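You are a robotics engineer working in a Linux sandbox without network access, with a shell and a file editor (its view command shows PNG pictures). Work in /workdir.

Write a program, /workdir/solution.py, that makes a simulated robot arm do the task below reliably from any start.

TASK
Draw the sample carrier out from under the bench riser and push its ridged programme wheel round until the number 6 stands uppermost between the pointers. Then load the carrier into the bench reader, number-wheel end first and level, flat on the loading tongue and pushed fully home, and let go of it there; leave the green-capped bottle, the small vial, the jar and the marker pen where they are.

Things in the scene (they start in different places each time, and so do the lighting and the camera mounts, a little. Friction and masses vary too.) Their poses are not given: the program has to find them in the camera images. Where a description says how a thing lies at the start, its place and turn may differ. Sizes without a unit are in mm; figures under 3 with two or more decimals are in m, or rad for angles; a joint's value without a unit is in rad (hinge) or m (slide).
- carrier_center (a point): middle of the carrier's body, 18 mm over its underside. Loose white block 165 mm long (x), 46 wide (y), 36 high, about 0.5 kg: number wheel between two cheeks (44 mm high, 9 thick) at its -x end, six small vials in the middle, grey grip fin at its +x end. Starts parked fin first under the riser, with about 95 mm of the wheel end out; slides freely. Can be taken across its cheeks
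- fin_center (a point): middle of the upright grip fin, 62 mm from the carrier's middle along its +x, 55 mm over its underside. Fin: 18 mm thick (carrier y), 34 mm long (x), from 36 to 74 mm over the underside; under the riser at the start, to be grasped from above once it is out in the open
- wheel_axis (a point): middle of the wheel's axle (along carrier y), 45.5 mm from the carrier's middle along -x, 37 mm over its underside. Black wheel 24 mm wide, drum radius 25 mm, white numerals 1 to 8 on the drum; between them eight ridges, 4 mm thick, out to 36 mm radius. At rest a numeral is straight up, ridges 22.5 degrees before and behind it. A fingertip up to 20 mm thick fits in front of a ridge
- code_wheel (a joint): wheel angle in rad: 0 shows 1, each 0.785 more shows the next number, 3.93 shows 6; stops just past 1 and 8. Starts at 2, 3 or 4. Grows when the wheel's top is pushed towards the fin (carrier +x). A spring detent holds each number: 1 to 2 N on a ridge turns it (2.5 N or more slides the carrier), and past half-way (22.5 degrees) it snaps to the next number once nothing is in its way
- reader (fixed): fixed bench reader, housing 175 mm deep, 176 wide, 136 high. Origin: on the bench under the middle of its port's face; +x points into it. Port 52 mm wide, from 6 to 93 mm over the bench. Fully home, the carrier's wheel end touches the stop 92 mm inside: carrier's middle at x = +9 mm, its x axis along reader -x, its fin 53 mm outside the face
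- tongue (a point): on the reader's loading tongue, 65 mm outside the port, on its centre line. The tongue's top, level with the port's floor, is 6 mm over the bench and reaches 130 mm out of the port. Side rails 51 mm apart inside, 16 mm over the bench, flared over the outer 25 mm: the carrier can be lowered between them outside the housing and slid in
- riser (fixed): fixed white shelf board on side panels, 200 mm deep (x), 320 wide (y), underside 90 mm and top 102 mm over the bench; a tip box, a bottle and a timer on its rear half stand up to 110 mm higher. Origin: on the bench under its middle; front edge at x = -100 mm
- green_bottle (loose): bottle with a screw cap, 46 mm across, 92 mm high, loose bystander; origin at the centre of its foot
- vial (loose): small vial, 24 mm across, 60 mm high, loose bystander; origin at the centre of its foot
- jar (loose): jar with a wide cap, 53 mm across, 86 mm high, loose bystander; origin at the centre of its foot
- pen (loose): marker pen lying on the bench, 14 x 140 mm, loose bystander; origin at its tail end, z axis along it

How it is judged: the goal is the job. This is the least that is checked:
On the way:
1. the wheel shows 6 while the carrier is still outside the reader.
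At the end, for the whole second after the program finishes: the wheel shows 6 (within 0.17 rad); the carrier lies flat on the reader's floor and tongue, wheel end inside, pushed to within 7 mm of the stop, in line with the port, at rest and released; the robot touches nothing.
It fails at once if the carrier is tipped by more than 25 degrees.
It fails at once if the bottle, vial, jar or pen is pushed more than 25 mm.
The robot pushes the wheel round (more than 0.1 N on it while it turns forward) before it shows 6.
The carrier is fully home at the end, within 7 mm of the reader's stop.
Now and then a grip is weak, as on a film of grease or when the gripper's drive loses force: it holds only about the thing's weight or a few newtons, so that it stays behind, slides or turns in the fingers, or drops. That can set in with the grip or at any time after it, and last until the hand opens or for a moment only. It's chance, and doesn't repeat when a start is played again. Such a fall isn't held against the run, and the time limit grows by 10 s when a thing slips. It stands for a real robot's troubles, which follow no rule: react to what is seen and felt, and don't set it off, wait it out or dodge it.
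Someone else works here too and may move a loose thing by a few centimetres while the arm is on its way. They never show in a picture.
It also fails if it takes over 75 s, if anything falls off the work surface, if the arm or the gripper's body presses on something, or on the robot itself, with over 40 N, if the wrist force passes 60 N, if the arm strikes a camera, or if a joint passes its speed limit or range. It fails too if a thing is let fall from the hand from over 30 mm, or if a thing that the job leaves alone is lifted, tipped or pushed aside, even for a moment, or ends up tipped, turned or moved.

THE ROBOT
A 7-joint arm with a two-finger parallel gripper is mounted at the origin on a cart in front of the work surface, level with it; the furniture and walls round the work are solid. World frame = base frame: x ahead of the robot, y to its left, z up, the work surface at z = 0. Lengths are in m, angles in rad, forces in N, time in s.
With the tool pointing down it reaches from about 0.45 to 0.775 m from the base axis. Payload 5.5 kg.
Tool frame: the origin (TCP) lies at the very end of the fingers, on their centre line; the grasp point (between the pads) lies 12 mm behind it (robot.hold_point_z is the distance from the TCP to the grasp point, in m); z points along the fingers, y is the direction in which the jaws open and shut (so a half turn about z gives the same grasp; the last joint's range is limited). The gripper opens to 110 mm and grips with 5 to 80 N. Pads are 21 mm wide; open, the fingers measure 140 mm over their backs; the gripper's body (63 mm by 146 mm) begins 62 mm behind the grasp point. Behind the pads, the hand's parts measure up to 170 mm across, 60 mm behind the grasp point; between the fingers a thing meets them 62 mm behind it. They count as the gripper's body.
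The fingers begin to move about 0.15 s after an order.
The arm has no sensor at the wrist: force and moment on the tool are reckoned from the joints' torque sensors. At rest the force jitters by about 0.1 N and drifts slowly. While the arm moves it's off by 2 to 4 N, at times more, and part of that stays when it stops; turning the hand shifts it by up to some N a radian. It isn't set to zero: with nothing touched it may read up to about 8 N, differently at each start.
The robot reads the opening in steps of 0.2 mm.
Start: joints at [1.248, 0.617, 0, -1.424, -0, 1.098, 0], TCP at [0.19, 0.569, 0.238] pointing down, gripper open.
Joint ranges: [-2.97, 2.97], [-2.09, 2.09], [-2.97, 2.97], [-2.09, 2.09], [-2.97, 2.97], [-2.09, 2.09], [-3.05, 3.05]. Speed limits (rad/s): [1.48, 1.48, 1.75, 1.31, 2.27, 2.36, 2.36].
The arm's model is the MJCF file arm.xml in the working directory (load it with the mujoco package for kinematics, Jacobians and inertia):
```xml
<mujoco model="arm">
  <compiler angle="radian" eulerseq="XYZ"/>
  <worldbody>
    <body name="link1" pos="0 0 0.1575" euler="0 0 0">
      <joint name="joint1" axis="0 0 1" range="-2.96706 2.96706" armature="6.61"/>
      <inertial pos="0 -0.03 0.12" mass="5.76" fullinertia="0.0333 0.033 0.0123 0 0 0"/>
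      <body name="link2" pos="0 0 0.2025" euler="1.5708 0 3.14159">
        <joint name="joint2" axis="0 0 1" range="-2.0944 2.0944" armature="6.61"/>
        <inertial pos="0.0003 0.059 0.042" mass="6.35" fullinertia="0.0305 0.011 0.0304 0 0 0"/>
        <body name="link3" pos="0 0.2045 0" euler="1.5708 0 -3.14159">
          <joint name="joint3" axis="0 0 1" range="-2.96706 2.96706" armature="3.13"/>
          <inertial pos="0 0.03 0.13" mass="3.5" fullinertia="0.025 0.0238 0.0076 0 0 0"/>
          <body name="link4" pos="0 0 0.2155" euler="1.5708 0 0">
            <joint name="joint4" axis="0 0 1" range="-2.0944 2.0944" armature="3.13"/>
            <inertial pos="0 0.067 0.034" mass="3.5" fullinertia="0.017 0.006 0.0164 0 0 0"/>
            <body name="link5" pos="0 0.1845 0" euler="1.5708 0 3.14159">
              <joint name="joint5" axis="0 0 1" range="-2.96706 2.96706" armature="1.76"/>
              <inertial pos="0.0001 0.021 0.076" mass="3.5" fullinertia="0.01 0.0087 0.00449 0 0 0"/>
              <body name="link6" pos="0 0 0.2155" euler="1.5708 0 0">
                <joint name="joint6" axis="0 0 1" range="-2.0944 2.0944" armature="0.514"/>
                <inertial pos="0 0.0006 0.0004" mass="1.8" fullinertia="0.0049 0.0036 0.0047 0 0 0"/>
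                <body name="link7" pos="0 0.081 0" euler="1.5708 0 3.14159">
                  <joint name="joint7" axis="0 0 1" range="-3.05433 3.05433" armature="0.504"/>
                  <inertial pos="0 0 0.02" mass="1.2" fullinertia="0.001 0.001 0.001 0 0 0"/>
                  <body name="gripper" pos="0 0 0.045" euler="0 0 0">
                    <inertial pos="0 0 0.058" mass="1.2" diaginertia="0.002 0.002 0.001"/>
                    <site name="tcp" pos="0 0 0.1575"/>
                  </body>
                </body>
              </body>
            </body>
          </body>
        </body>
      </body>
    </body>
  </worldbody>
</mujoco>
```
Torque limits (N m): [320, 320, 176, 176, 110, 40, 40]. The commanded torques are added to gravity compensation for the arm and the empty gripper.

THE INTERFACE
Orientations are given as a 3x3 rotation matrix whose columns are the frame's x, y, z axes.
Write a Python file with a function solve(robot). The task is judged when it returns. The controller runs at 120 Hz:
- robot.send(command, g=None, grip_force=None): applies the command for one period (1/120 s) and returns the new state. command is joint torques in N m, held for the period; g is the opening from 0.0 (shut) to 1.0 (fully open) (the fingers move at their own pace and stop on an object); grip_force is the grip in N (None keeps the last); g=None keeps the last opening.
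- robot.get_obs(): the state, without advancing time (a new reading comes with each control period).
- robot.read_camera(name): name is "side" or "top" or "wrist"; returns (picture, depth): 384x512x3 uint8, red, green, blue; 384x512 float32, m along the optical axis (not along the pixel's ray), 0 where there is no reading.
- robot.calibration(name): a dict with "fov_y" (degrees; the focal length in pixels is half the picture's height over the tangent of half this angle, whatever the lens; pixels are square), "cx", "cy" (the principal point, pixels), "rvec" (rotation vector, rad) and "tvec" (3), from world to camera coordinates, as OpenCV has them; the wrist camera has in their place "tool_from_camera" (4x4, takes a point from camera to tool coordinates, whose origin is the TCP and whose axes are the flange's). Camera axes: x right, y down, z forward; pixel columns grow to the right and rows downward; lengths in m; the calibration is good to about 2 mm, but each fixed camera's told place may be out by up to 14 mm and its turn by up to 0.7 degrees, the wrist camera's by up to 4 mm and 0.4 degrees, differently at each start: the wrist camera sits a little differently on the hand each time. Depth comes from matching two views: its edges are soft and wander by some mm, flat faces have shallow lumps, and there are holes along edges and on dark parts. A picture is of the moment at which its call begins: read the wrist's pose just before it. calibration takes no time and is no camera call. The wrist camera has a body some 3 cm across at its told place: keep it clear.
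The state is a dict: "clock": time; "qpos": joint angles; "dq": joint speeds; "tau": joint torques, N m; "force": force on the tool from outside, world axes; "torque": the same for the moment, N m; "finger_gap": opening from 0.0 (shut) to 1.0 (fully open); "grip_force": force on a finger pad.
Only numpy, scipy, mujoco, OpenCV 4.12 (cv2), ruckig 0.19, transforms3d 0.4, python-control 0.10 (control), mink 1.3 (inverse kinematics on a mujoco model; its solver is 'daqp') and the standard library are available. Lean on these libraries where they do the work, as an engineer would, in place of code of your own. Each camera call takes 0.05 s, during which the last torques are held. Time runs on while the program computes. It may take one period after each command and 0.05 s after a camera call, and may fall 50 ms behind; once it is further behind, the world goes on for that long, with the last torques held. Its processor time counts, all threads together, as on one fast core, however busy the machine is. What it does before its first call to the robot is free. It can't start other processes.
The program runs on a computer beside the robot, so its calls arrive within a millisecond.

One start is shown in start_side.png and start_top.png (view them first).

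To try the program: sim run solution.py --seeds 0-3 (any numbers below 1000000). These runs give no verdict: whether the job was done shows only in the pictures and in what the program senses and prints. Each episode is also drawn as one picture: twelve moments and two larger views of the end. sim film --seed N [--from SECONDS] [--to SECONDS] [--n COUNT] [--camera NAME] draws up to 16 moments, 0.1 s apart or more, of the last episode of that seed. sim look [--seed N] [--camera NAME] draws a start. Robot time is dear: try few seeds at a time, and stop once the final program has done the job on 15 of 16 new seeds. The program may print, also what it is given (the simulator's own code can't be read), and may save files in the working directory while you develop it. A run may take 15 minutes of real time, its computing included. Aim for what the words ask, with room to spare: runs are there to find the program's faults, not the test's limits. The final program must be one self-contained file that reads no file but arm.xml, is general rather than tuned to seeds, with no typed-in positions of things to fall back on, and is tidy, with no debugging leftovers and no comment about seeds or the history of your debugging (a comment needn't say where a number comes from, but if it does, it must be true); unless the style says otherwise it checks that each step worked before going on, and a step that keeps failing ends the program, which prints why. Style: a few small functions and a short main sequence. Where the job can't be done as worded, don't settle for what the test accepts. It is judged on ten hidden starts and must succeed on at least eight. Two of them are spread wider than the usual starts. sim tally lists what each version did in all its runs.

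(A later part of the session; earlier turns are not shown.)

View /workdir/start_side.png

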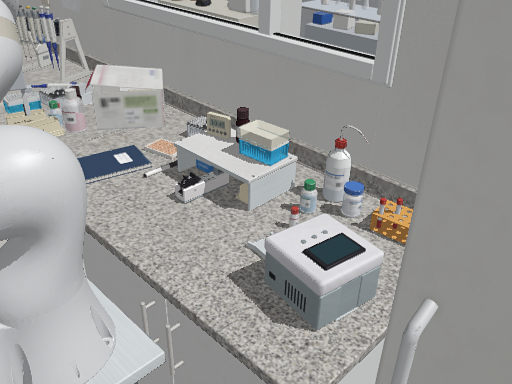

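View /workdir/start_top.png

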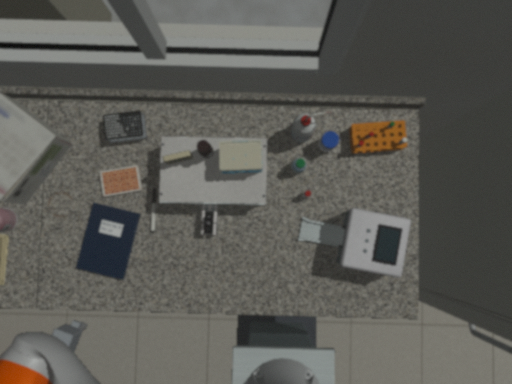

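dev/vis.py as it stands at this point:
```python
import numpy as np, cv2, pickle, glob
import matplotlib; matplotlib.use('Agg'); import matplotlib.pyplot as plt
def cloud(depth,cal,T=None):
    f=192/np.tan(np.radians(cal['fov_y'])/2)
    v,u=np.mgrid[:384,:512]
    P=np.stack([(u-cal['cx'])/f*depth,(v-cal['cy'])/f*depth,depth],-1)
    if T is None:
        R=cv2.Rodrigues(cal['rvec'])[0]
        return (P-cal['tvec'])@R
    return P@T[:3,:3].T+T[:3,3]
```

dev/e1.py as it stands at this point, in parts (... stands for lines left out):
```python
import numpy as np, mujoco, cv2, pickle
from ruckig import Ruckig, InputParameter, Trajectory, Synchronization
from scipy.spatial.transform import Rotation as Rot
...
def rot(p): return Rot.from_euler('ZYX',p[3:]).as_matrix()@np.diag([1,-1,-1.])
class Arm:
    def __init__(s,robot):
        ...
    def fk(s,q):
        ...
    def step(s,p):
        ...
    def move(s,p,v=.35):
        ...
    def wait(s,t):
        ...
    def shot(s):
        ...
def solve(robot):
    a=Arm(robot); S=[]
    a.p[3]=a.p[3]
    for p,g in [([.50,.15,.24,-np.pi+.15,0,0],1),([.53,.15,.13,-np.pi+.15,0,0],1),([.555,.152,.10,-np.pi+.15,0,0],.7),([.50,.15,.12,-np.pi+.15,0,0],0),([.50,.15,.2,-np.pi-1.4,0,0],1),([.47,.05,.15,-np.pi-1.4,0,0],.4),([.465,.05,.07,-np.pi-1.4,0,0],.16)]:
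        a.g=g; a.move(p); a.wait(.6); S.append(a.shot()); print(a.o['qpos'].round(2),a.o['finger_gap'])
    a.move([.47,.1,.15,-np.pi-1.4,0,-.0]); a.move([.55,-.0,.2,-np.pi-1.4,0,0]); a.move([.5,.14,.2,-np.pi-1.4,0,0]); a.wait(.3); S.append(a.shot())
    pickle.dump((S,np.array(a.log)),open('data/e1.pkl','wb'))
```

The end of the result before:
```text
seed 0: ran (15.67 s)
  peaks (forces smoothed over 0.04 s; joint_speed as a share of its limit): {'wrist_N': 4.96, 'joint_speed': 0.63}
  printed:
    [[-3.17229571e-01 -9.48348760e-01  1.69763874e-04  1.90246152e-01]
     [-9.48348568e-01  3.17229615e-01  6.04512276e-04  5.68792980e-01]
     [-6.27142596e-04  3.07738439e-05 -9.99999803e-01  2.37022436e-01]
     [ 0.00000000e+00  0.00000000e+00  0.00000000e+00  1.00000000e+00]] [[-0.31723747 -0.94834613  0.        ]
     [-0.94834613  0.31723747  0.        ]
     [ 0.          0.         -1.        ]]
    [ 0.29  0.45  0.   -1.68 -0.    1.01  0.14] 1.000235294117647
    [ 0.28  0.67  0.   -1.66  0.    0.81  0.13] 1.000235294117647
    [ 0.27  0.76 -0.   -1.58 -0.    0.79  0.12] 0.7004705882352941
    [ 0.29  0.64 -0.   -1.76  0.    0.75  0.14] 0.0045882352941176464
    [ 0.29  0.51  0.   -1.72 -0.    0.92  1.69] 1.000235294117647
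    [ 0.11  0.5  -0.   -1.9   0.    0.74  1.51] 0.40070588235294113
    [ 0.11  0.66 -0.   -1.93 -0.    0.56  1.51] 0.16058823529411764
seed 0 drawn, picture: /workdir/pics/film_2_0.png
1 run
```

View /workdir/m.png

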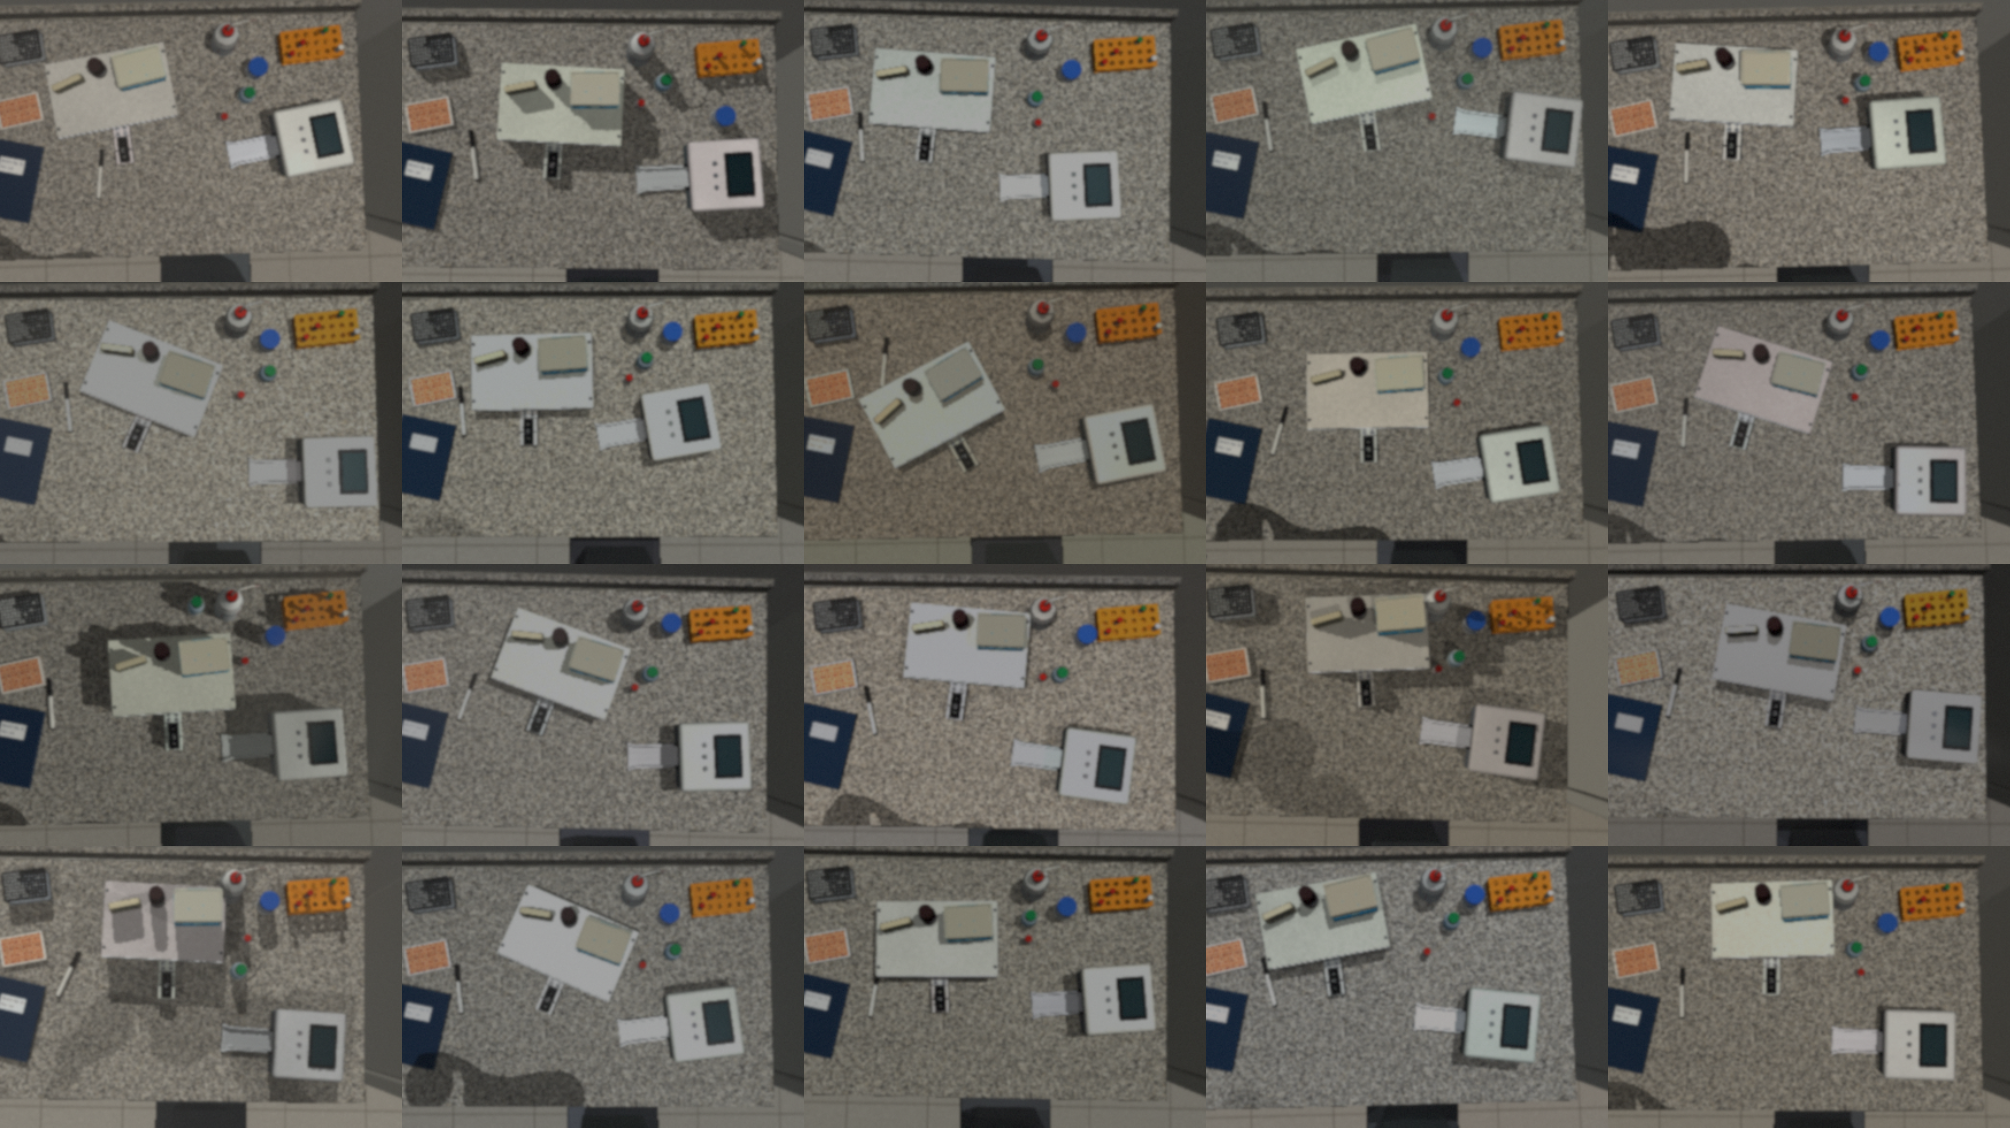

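```bash
cd /workdir; cat > dev/b.py <<'E'
from vis import *
S,L=pickle.load(open('data/e1.pkl','rb'))
ims=[cv2.resize(s[0][...,::-1],None,fx=1.9,fy=1.9,interpolation=cv2.INTER_CUBIC) for s in S]
cv2.imwrite('m.png',np.vstack([np.hstack(ims[0:2]),np.hstack(ims[2:4]),np.hstack(ims[5:7])]))
fig,ax=plt.subplots(3,2,figsize=(18,20))
for a,i in zip(ax.ravel(),(0,1,2,3,5,6)):
    im,dep,cal,T=S[i]; P=cloud(dep,cal,T@cal['tool_from_camera'])
    a.imshow(np.where(dep>0,P[...,2],np.nan),vmin=-.005,vmax=.08 if i<4 else .025,cmap='turbo')
plt.tight_layout();plt.savefig('m2.png',dpi=90)
fig,ax=plt.subplots(4,1,figsize=(18,14))
ax[0].plot(L[:,0],L[:,1:4]*1e3);ax[1].plot(L[:,0],L[:,4:7]);ax[2].plot(L[:,0],L[:,7:14]);ax[3].plot(L[:,0],L[:,28])
plt.tight_layout();plt.savefig('m3.png',dpi=80)
E
python dev/b.py
```

View /workdir/m.png

View /workdir/m2.png

View /workdir/m3.png

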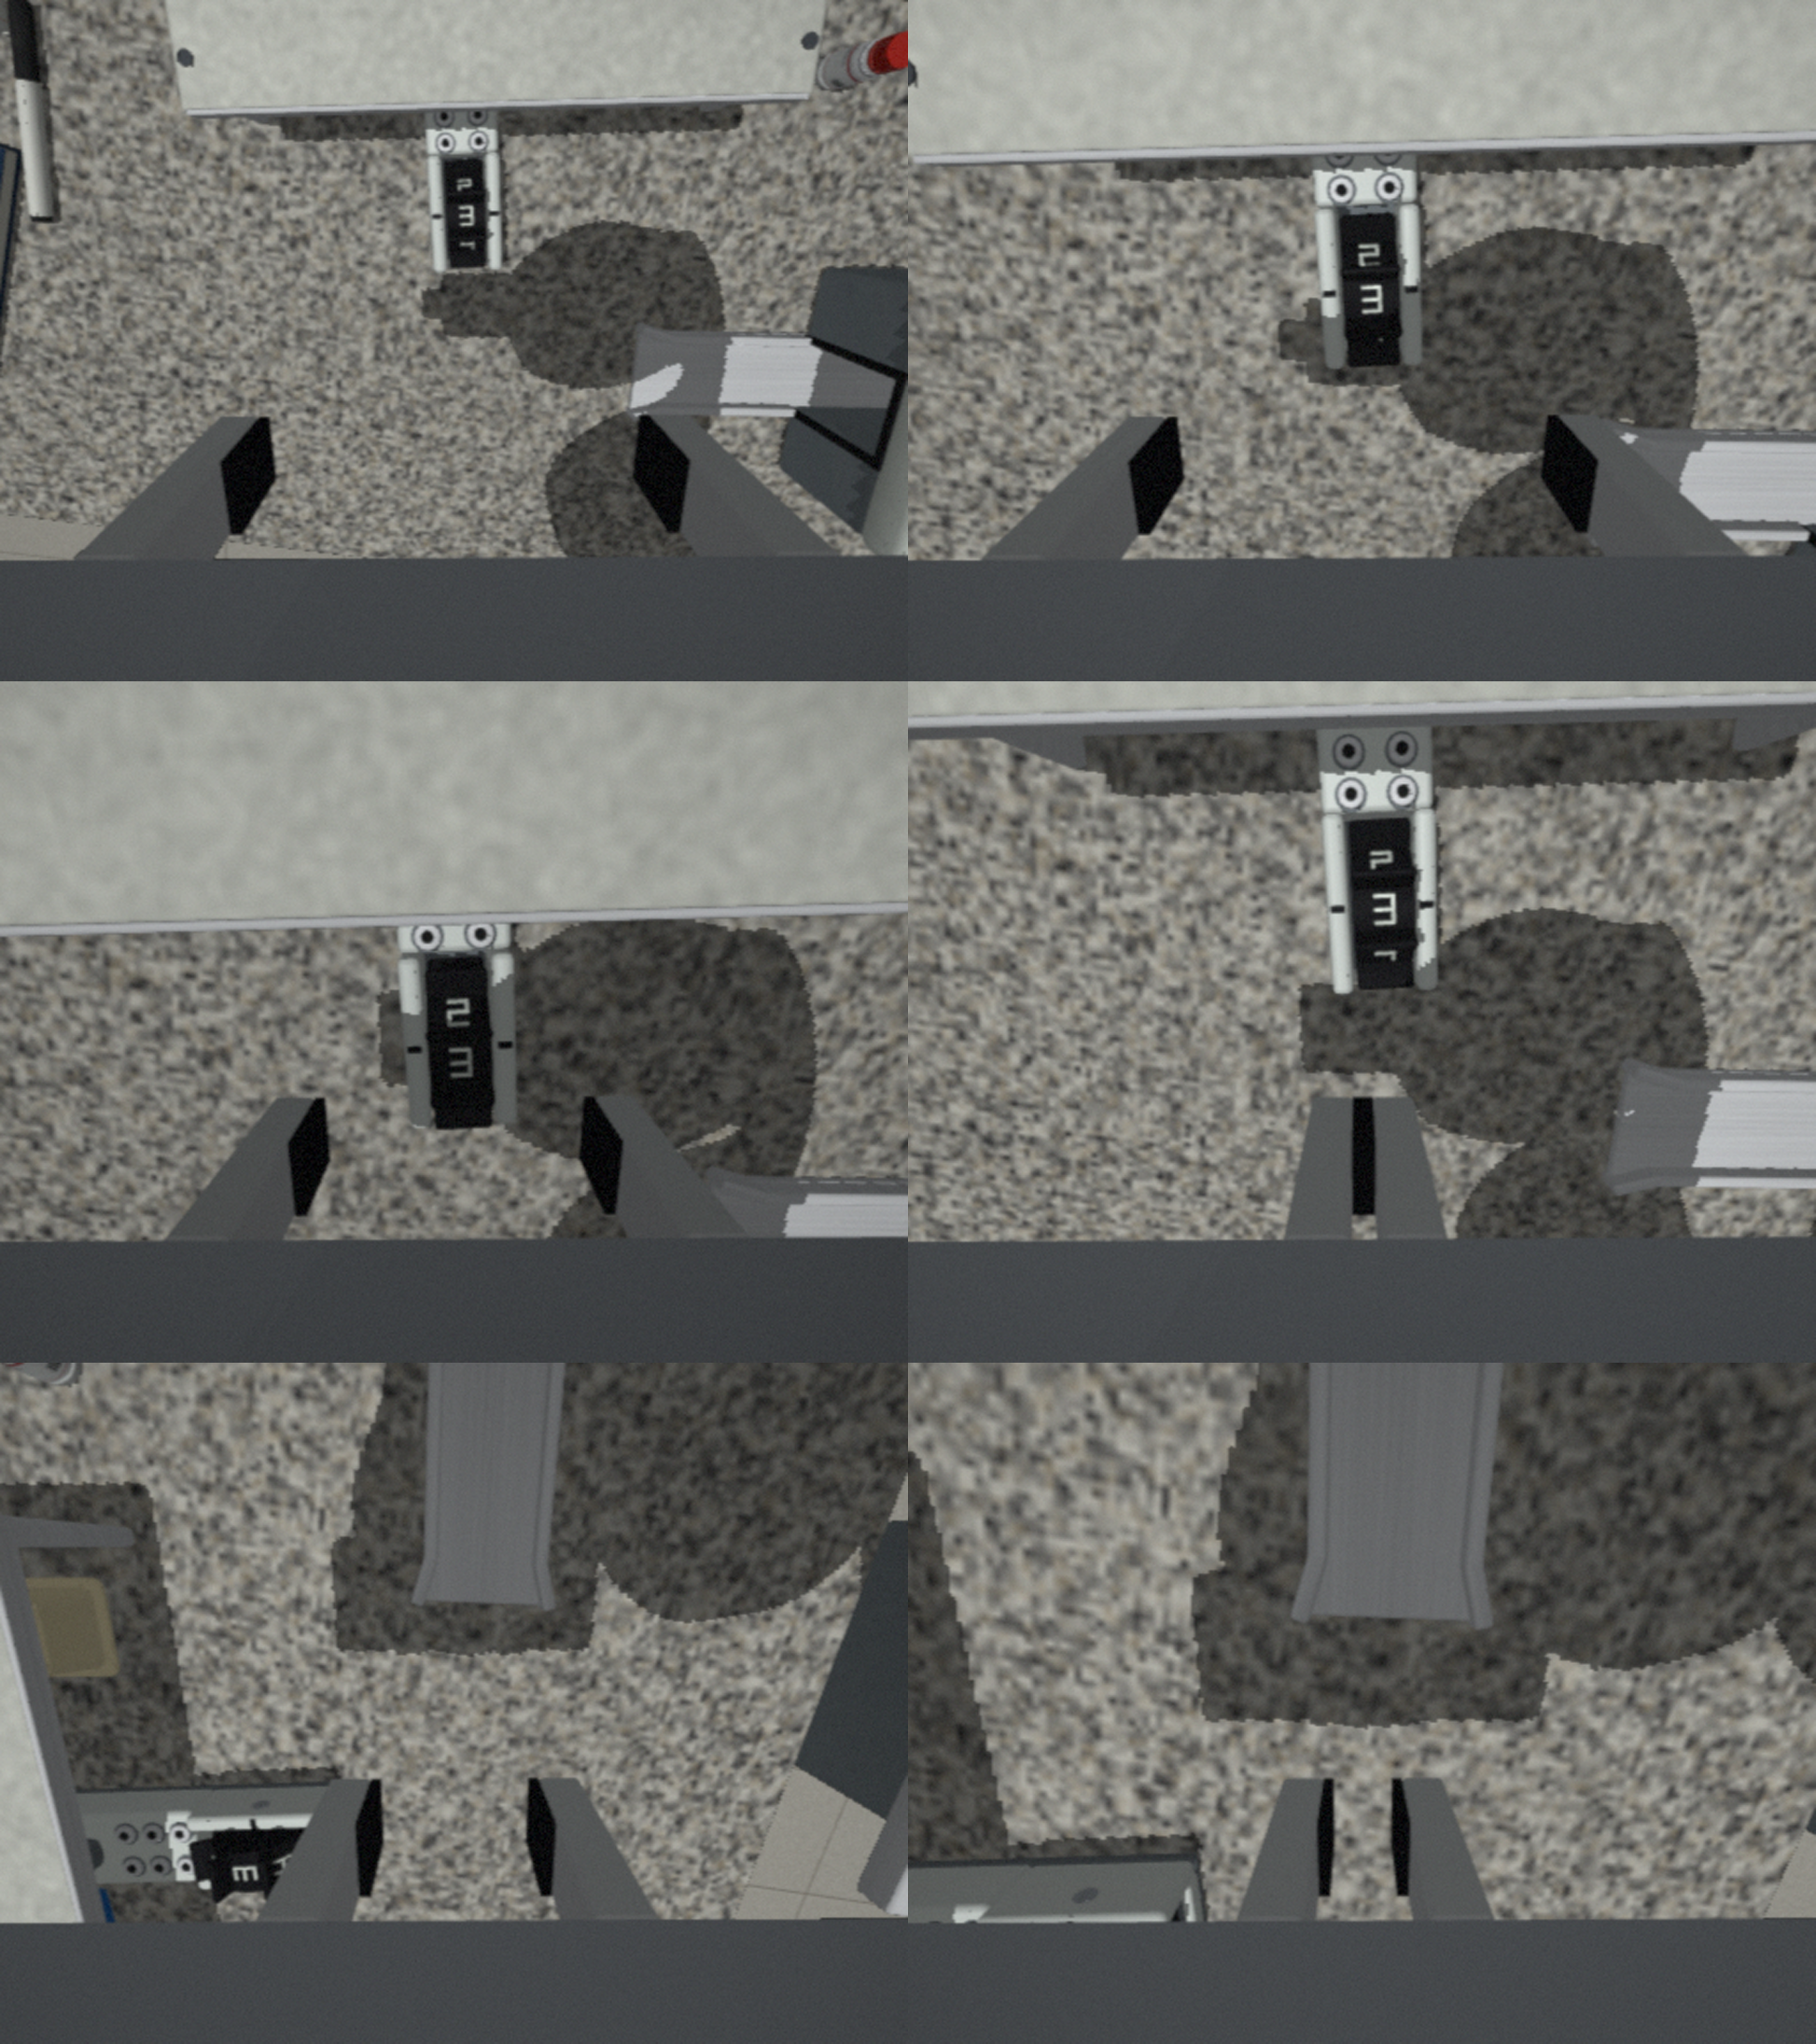

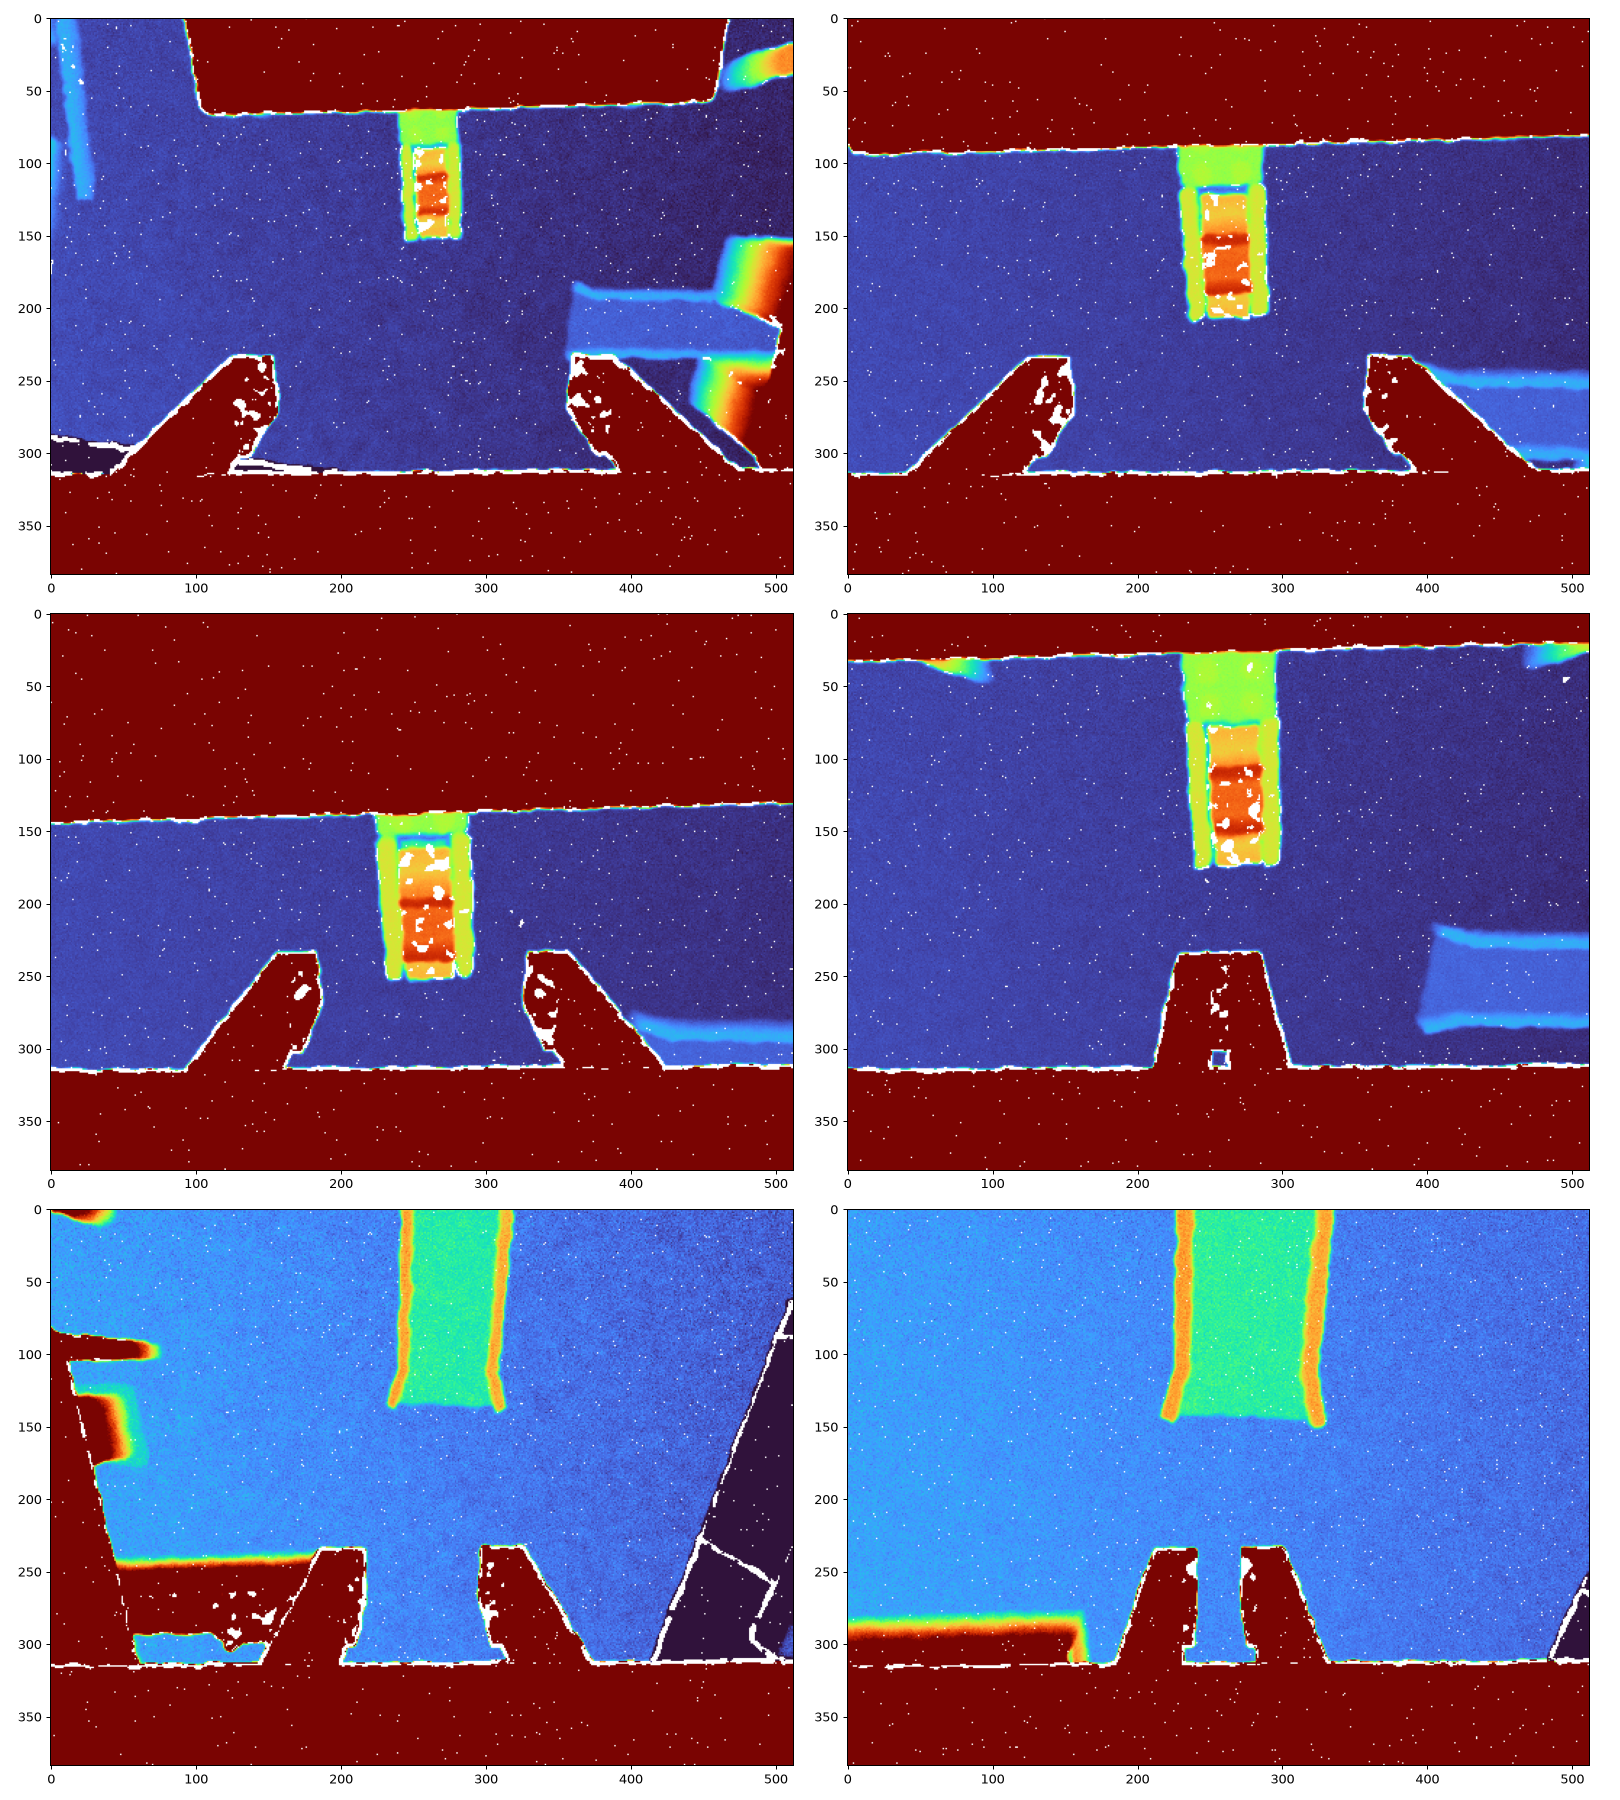

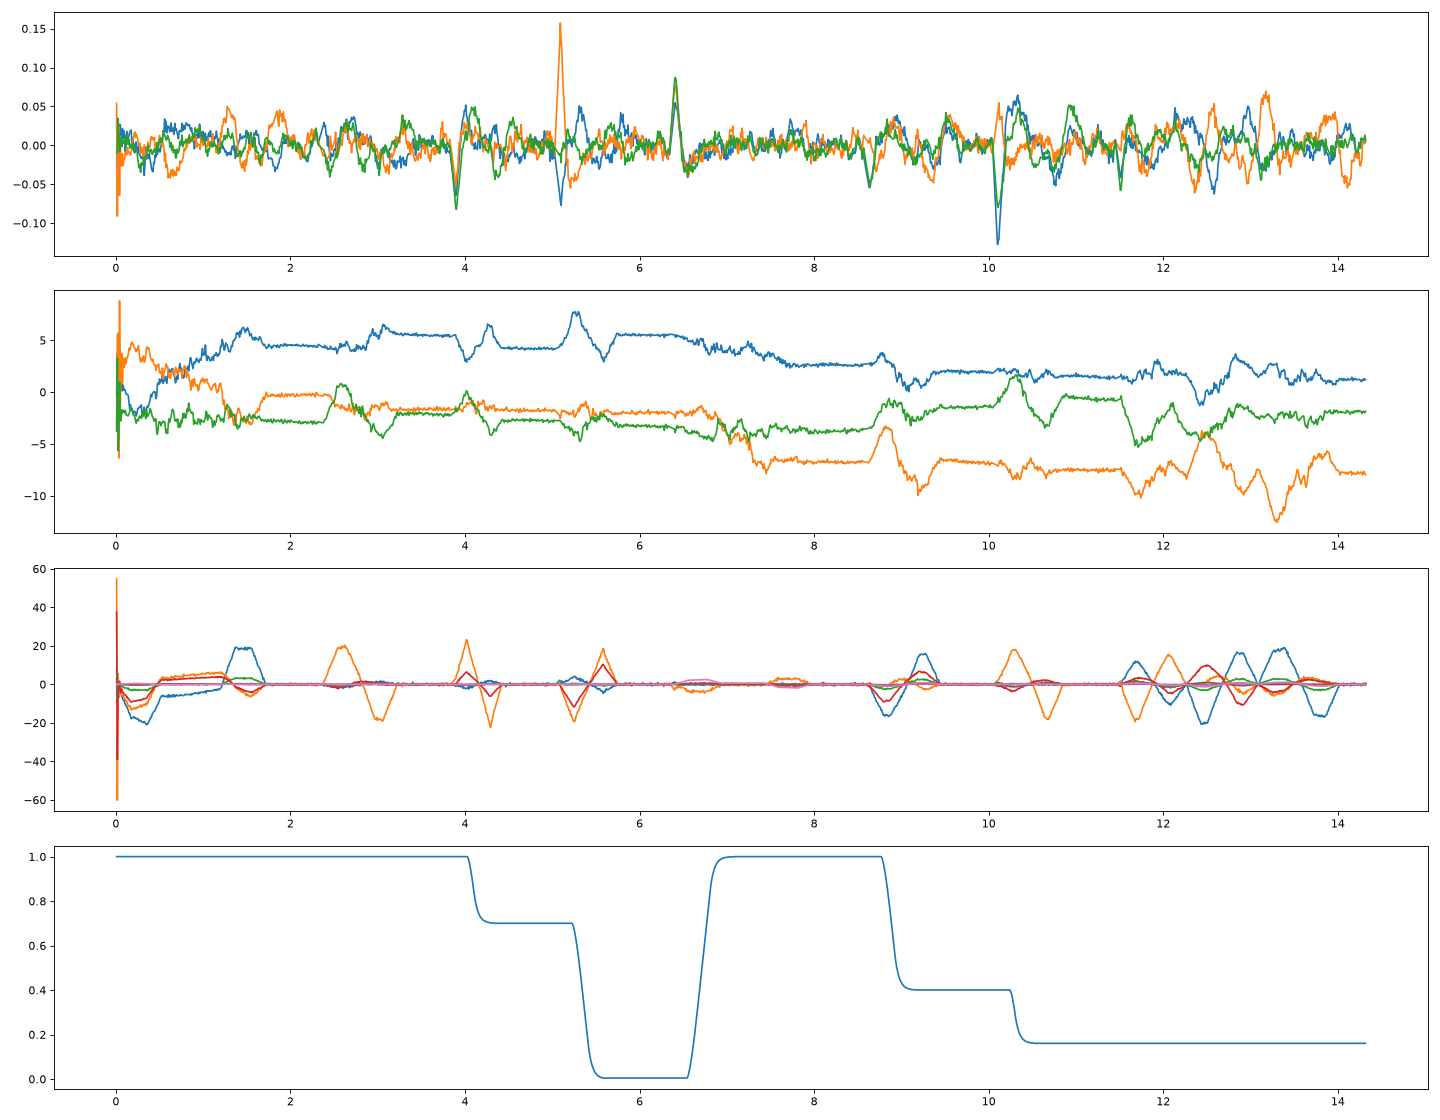

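```bash
cd /workdir; cat > dev/c.py <<'E'
from vis import *
S,L=pickle.load(open('data/e1.pkl','rb'))
for i,(im,dep,cal,T) in enumerate(S):
    P=cloud(dep,cal,T@cal['tool_from_camera']); m=(dep>0)&(abs(P[...,2])<.006)
    Q=cloud(dep,cal,cal['tool_from_camera'])[m]; z=P[m][:,2]
    A=np.c_[np.ones(len(Q)),Q[:,0]+.0714,Q[:,1]]; k=np.ones(len(z),bool)
    for _ in range(4):
        c=np.linalg.lstsq(A[k],z[k],rcond=None)[0]; r=z-A@c; k=abs(r)<2.5*r[k].std()
    print(i,T[2,3].round(3),(c*1e3).round(2),r[k].std()*1e3)
fig,ax=plt.subplots(3,3,figsize=(20,16))
for j,i in enumerate((0,3,6)):
    im,dep,cal,T=S[i]; Q=cloud(dep,cal,cal['tool_from_camera'])*1e3; m=(dep>0)&(Q[...,2]<8)&(abs(Q[...,0])<40)
    q=Q[m]; ax[0,j].scatter(q[:,0],q[:,2],s=1,c=q[:,1]); ax[1,j].scatter(q[:,1],q[:,0],s=1,c=q[:,2]); ax[2,j].scatter(q[:,1],q[:,2],s=1,c=q[:,0],vmin=-13,vmax=-5)
for a in ax.ravel(): a.grid()
plt.tight_layout();plt.savefig('m.png',dpi=90)
fig,ax=plt.subplots(3,2,figsize=(20,16))
im,dep,cal,T=S[3]; P=cloud(dep,cal,T@cal['tool_from_camera'])*1e3; P[dep==0]=np.nan
for r in (55,62): ax[0,0].plot(P[r,215:315,2],'.-')
ax[0,0].plot(im[62,215:315,1]/5,'k')
for r in (95,130,160): ax[0,1].plot(P[r,215:315,2],'.-')
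for c in (235,265,292): ax[1,0].plot(P[30:200,c,0],P[30:200,c,2],'.-')
im,dep,cal,T=S[6]; P=cloud(dep,cal,T@cal['tool_from_camera'])*1e3; P[dep==0]=np.nan
for r in (30,60,90): ax[1,1].plot(P[r,210:350,0],P[r,210:350,2],'.-')
ax[2,0].imshow(S[3][0][30:190,200:330]); ax[2,1].imshow(np.where(S[3][1]>0,S[3][1],np.nan)[30:190,200:330],cmap='turbo',vmin=.17,vmax=.26)
for a in ax.ravel()[:4]: a.grid()
plt.tight_layout();plt.savefig('m2.png',dpi=90)
E
python dev/c.py
```

View /workdir/m.png

View /workdir/m2.png

```text
0 0.24 [-0.5   0.79  6.9 ] 0.7703268790889963
1 0.13 [-0.14  1.05  6.92] 0.6481567628080949
2 0.1 [-0.05  1.21  6.87] 0.6172830012306203
3 0.12 [-0.09  0.88  6.91] 0.6517991692548146
4 0.2 [-0.36  0.82  7.07] 0.7397989541979795
5 0.15 [-0.19  0.87  7.04] 0.694007550930864
6 0.07 [0.08 0.87 6.93] 0.6235914303754053
7 0.2 [-0.37  0.8   7.03] 0.7372802303031785
```

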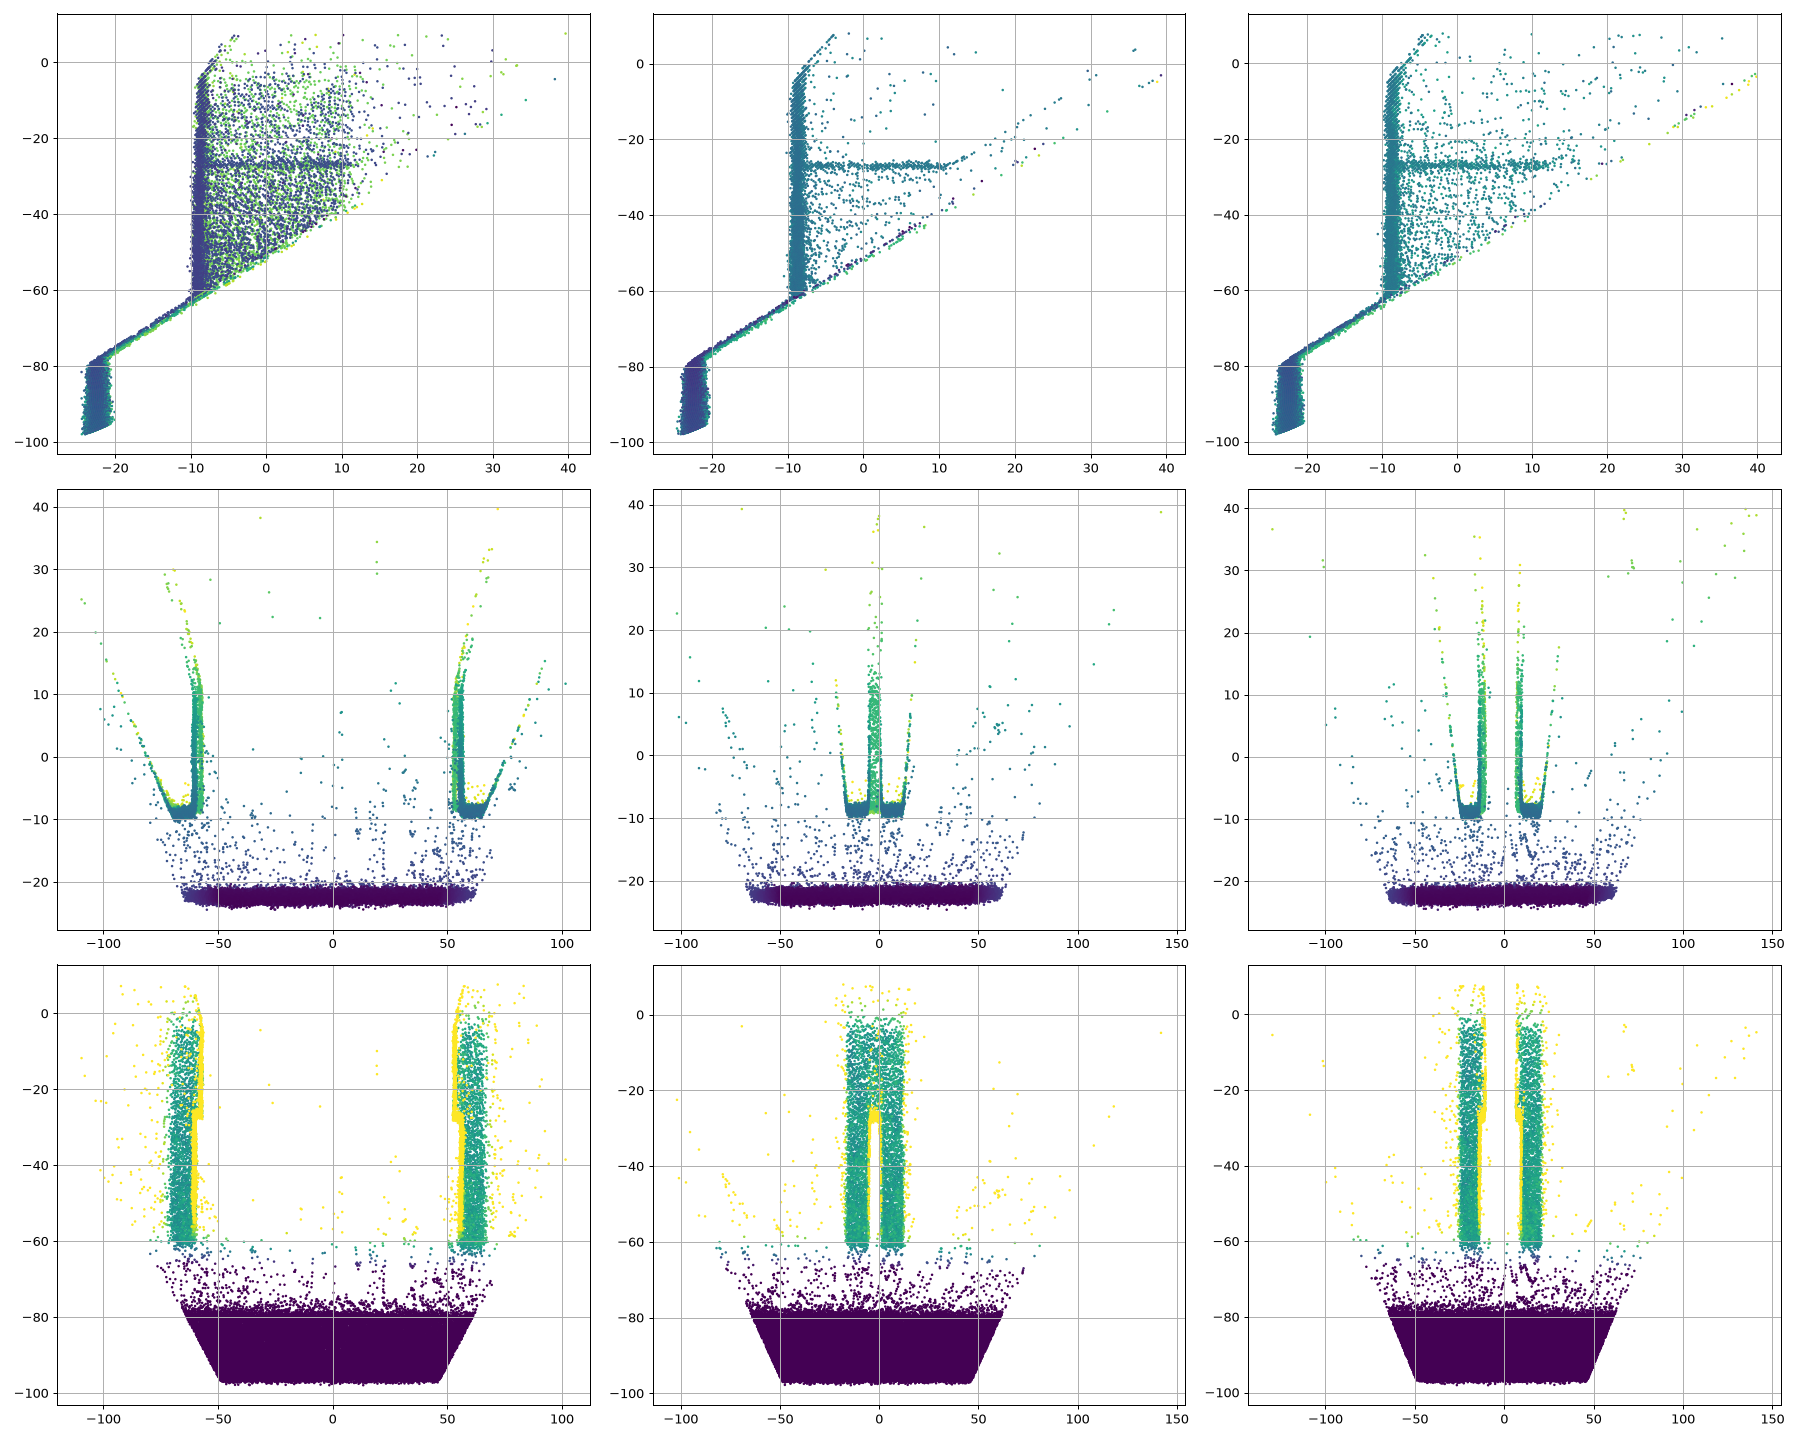

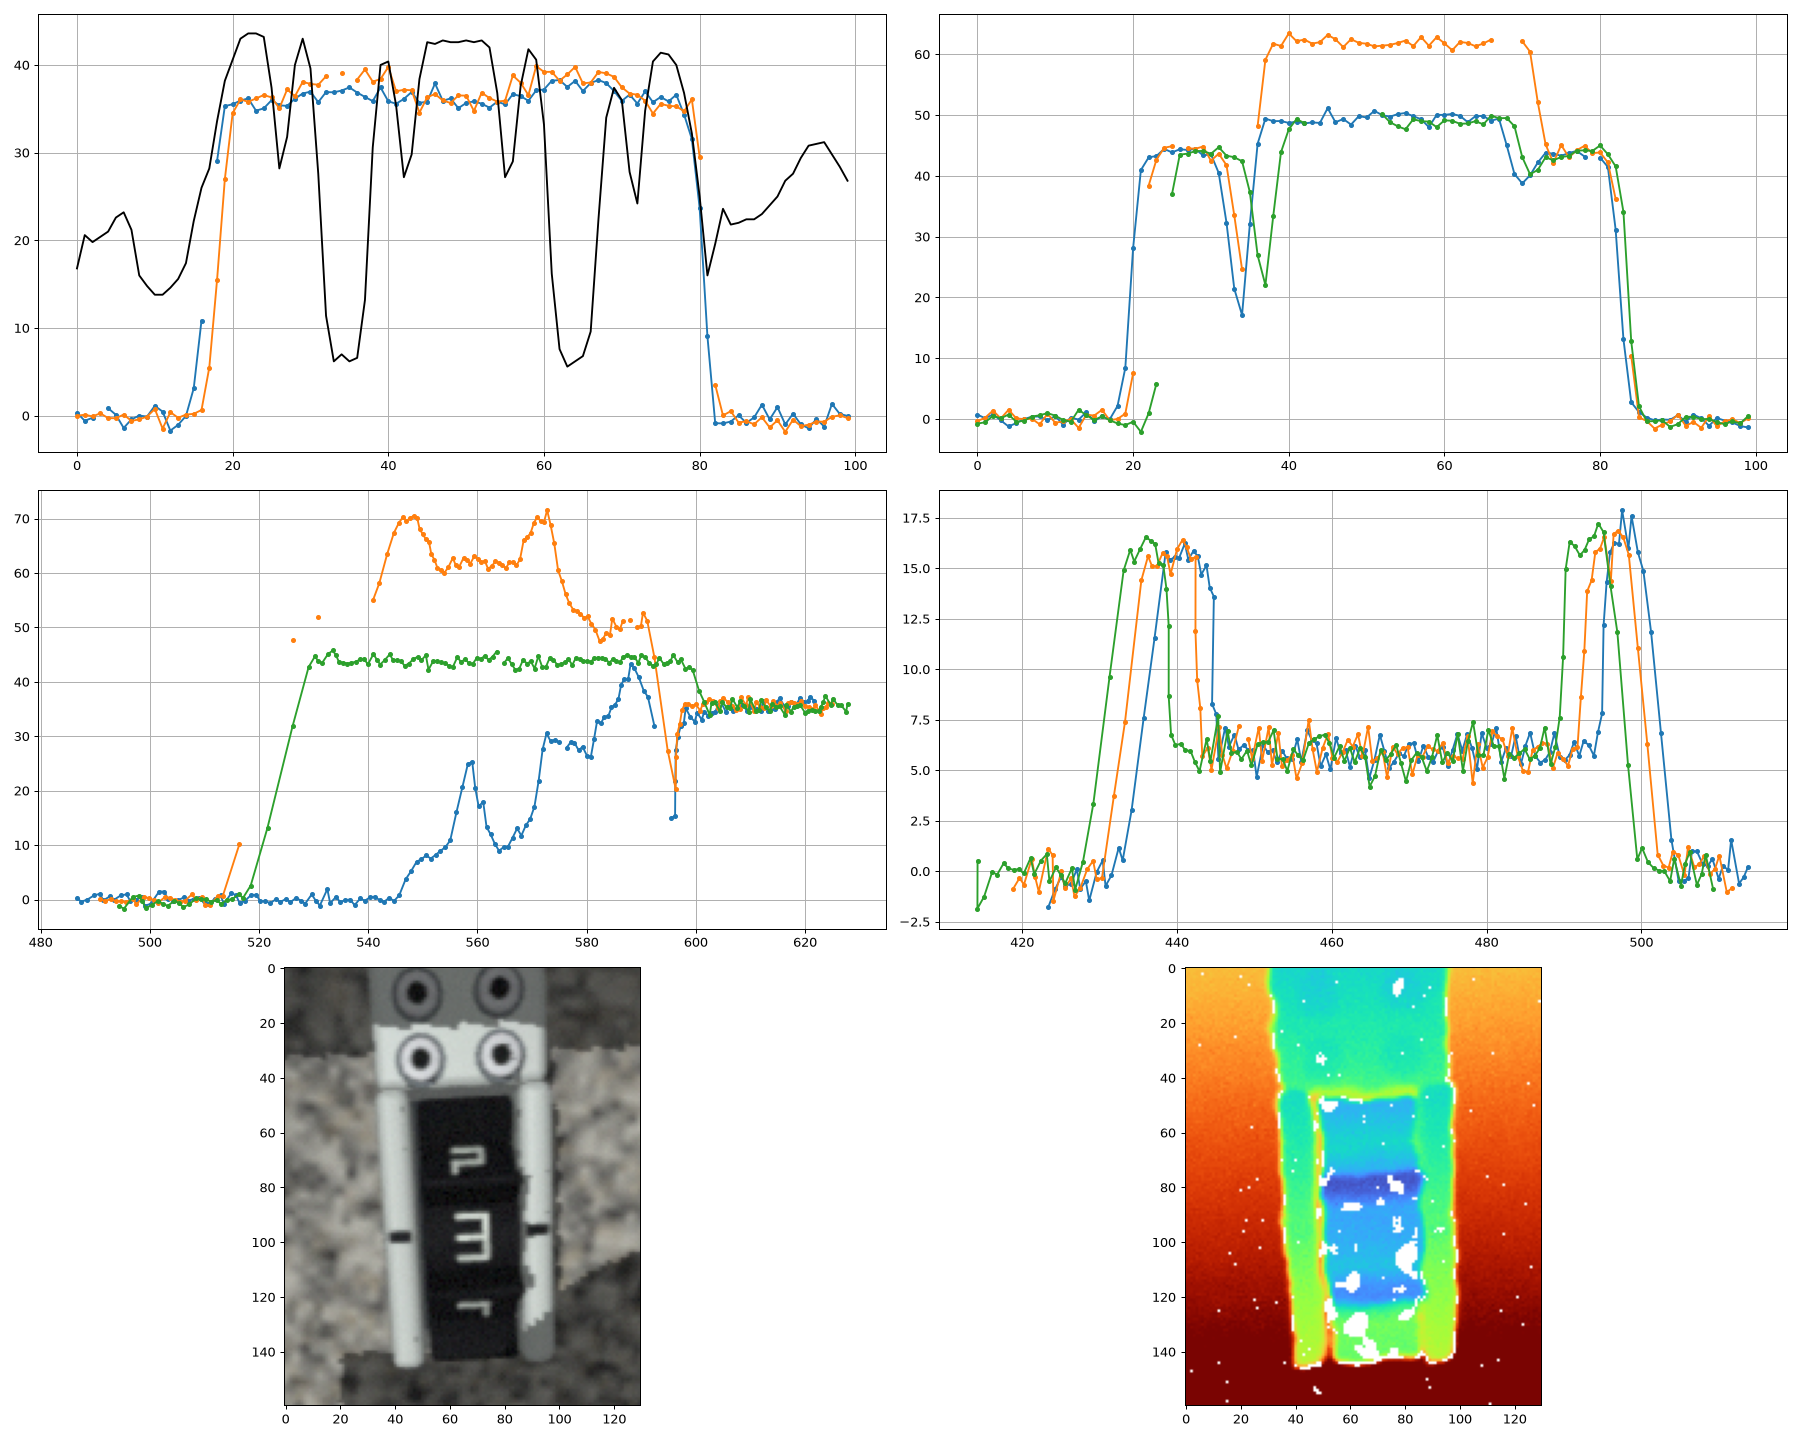

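```bash
cd /workdir; cat > dev/t.py <<'E'
import mujoco,numpy as np,time
print(mujoco.mj_multiRay.__doc__)
x='<mujoco><worldbody>'+''.join(f'<geom type="box" size=".03 .01 .02" pos="{i*.01} 0 0"/>' for i in range(9))+'</worldbody></mujoco>'
m=mujoco.MjModel.from_xml_string(x); d=mujoco.MjData(m); mujoco.mj_forward(m,d)
n=30000; v=np.c_[np.random.uniform(-.4,.4,n),np.random.uniform(-.15,.15,n),-np.ones(n)]
g=np.zeros(n,np.int32); di=np.zeros(n)
for _ in range(3):
    t=time.time(); mujoco.mj_multiRay(m,d,np.array([0,0,.2]),v.ravel(),None,1,-1,g,di,None,n,10.); print(time.time()-t,di.max())
E
python dev/t.py
```

```text
mj_multiRay(m: mujoco._structs.MjModel, d: mujoco._structs.MjData, pnt: typing.Annotated[numpy.typing.NDArray[numpy.float64], "[3, 1]"], vec: typing.Annotated[numpy.typing.NDArray[numpy.float64], "[m, 1]"], geomgroup: typing.Annotated[numpy.typing.NDArray[numpy.uint8], "[6, 1]"] | None, flg_static: bool, bodyexclude: typing.SupportsInt | typing.SupportsIndex, geomid: typing.Annotated[numpy.typing.NDArray[numpy.int32], "[m, 1]", "flags.writeable"], dist: typing.Annotated[numpy.typing.NDArray[numpy.float64], "[m, 1]", "flags.writeable"], normal: typing.Annotated[numpy.typing.NDArray[numpy.float64], "[m, 1]", "flags.writeable"] | None, nray: typing.SupportsInt | typing.SupportsIndex, cutoff: typing.SupportsFloat | typing.SupportsIndex) -> None

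Intersect multiple rays emanating from a single point, compute normals if given. Similar semantics to mj_ray, but vec, normal and dist are arrays. Geoms further than cutoff are ignored.

0.0057485103607177734 0.18000000000000002
0.0052947998046875 0.18000000000000002
0.0051152706146240234 0.18000000000000002
```

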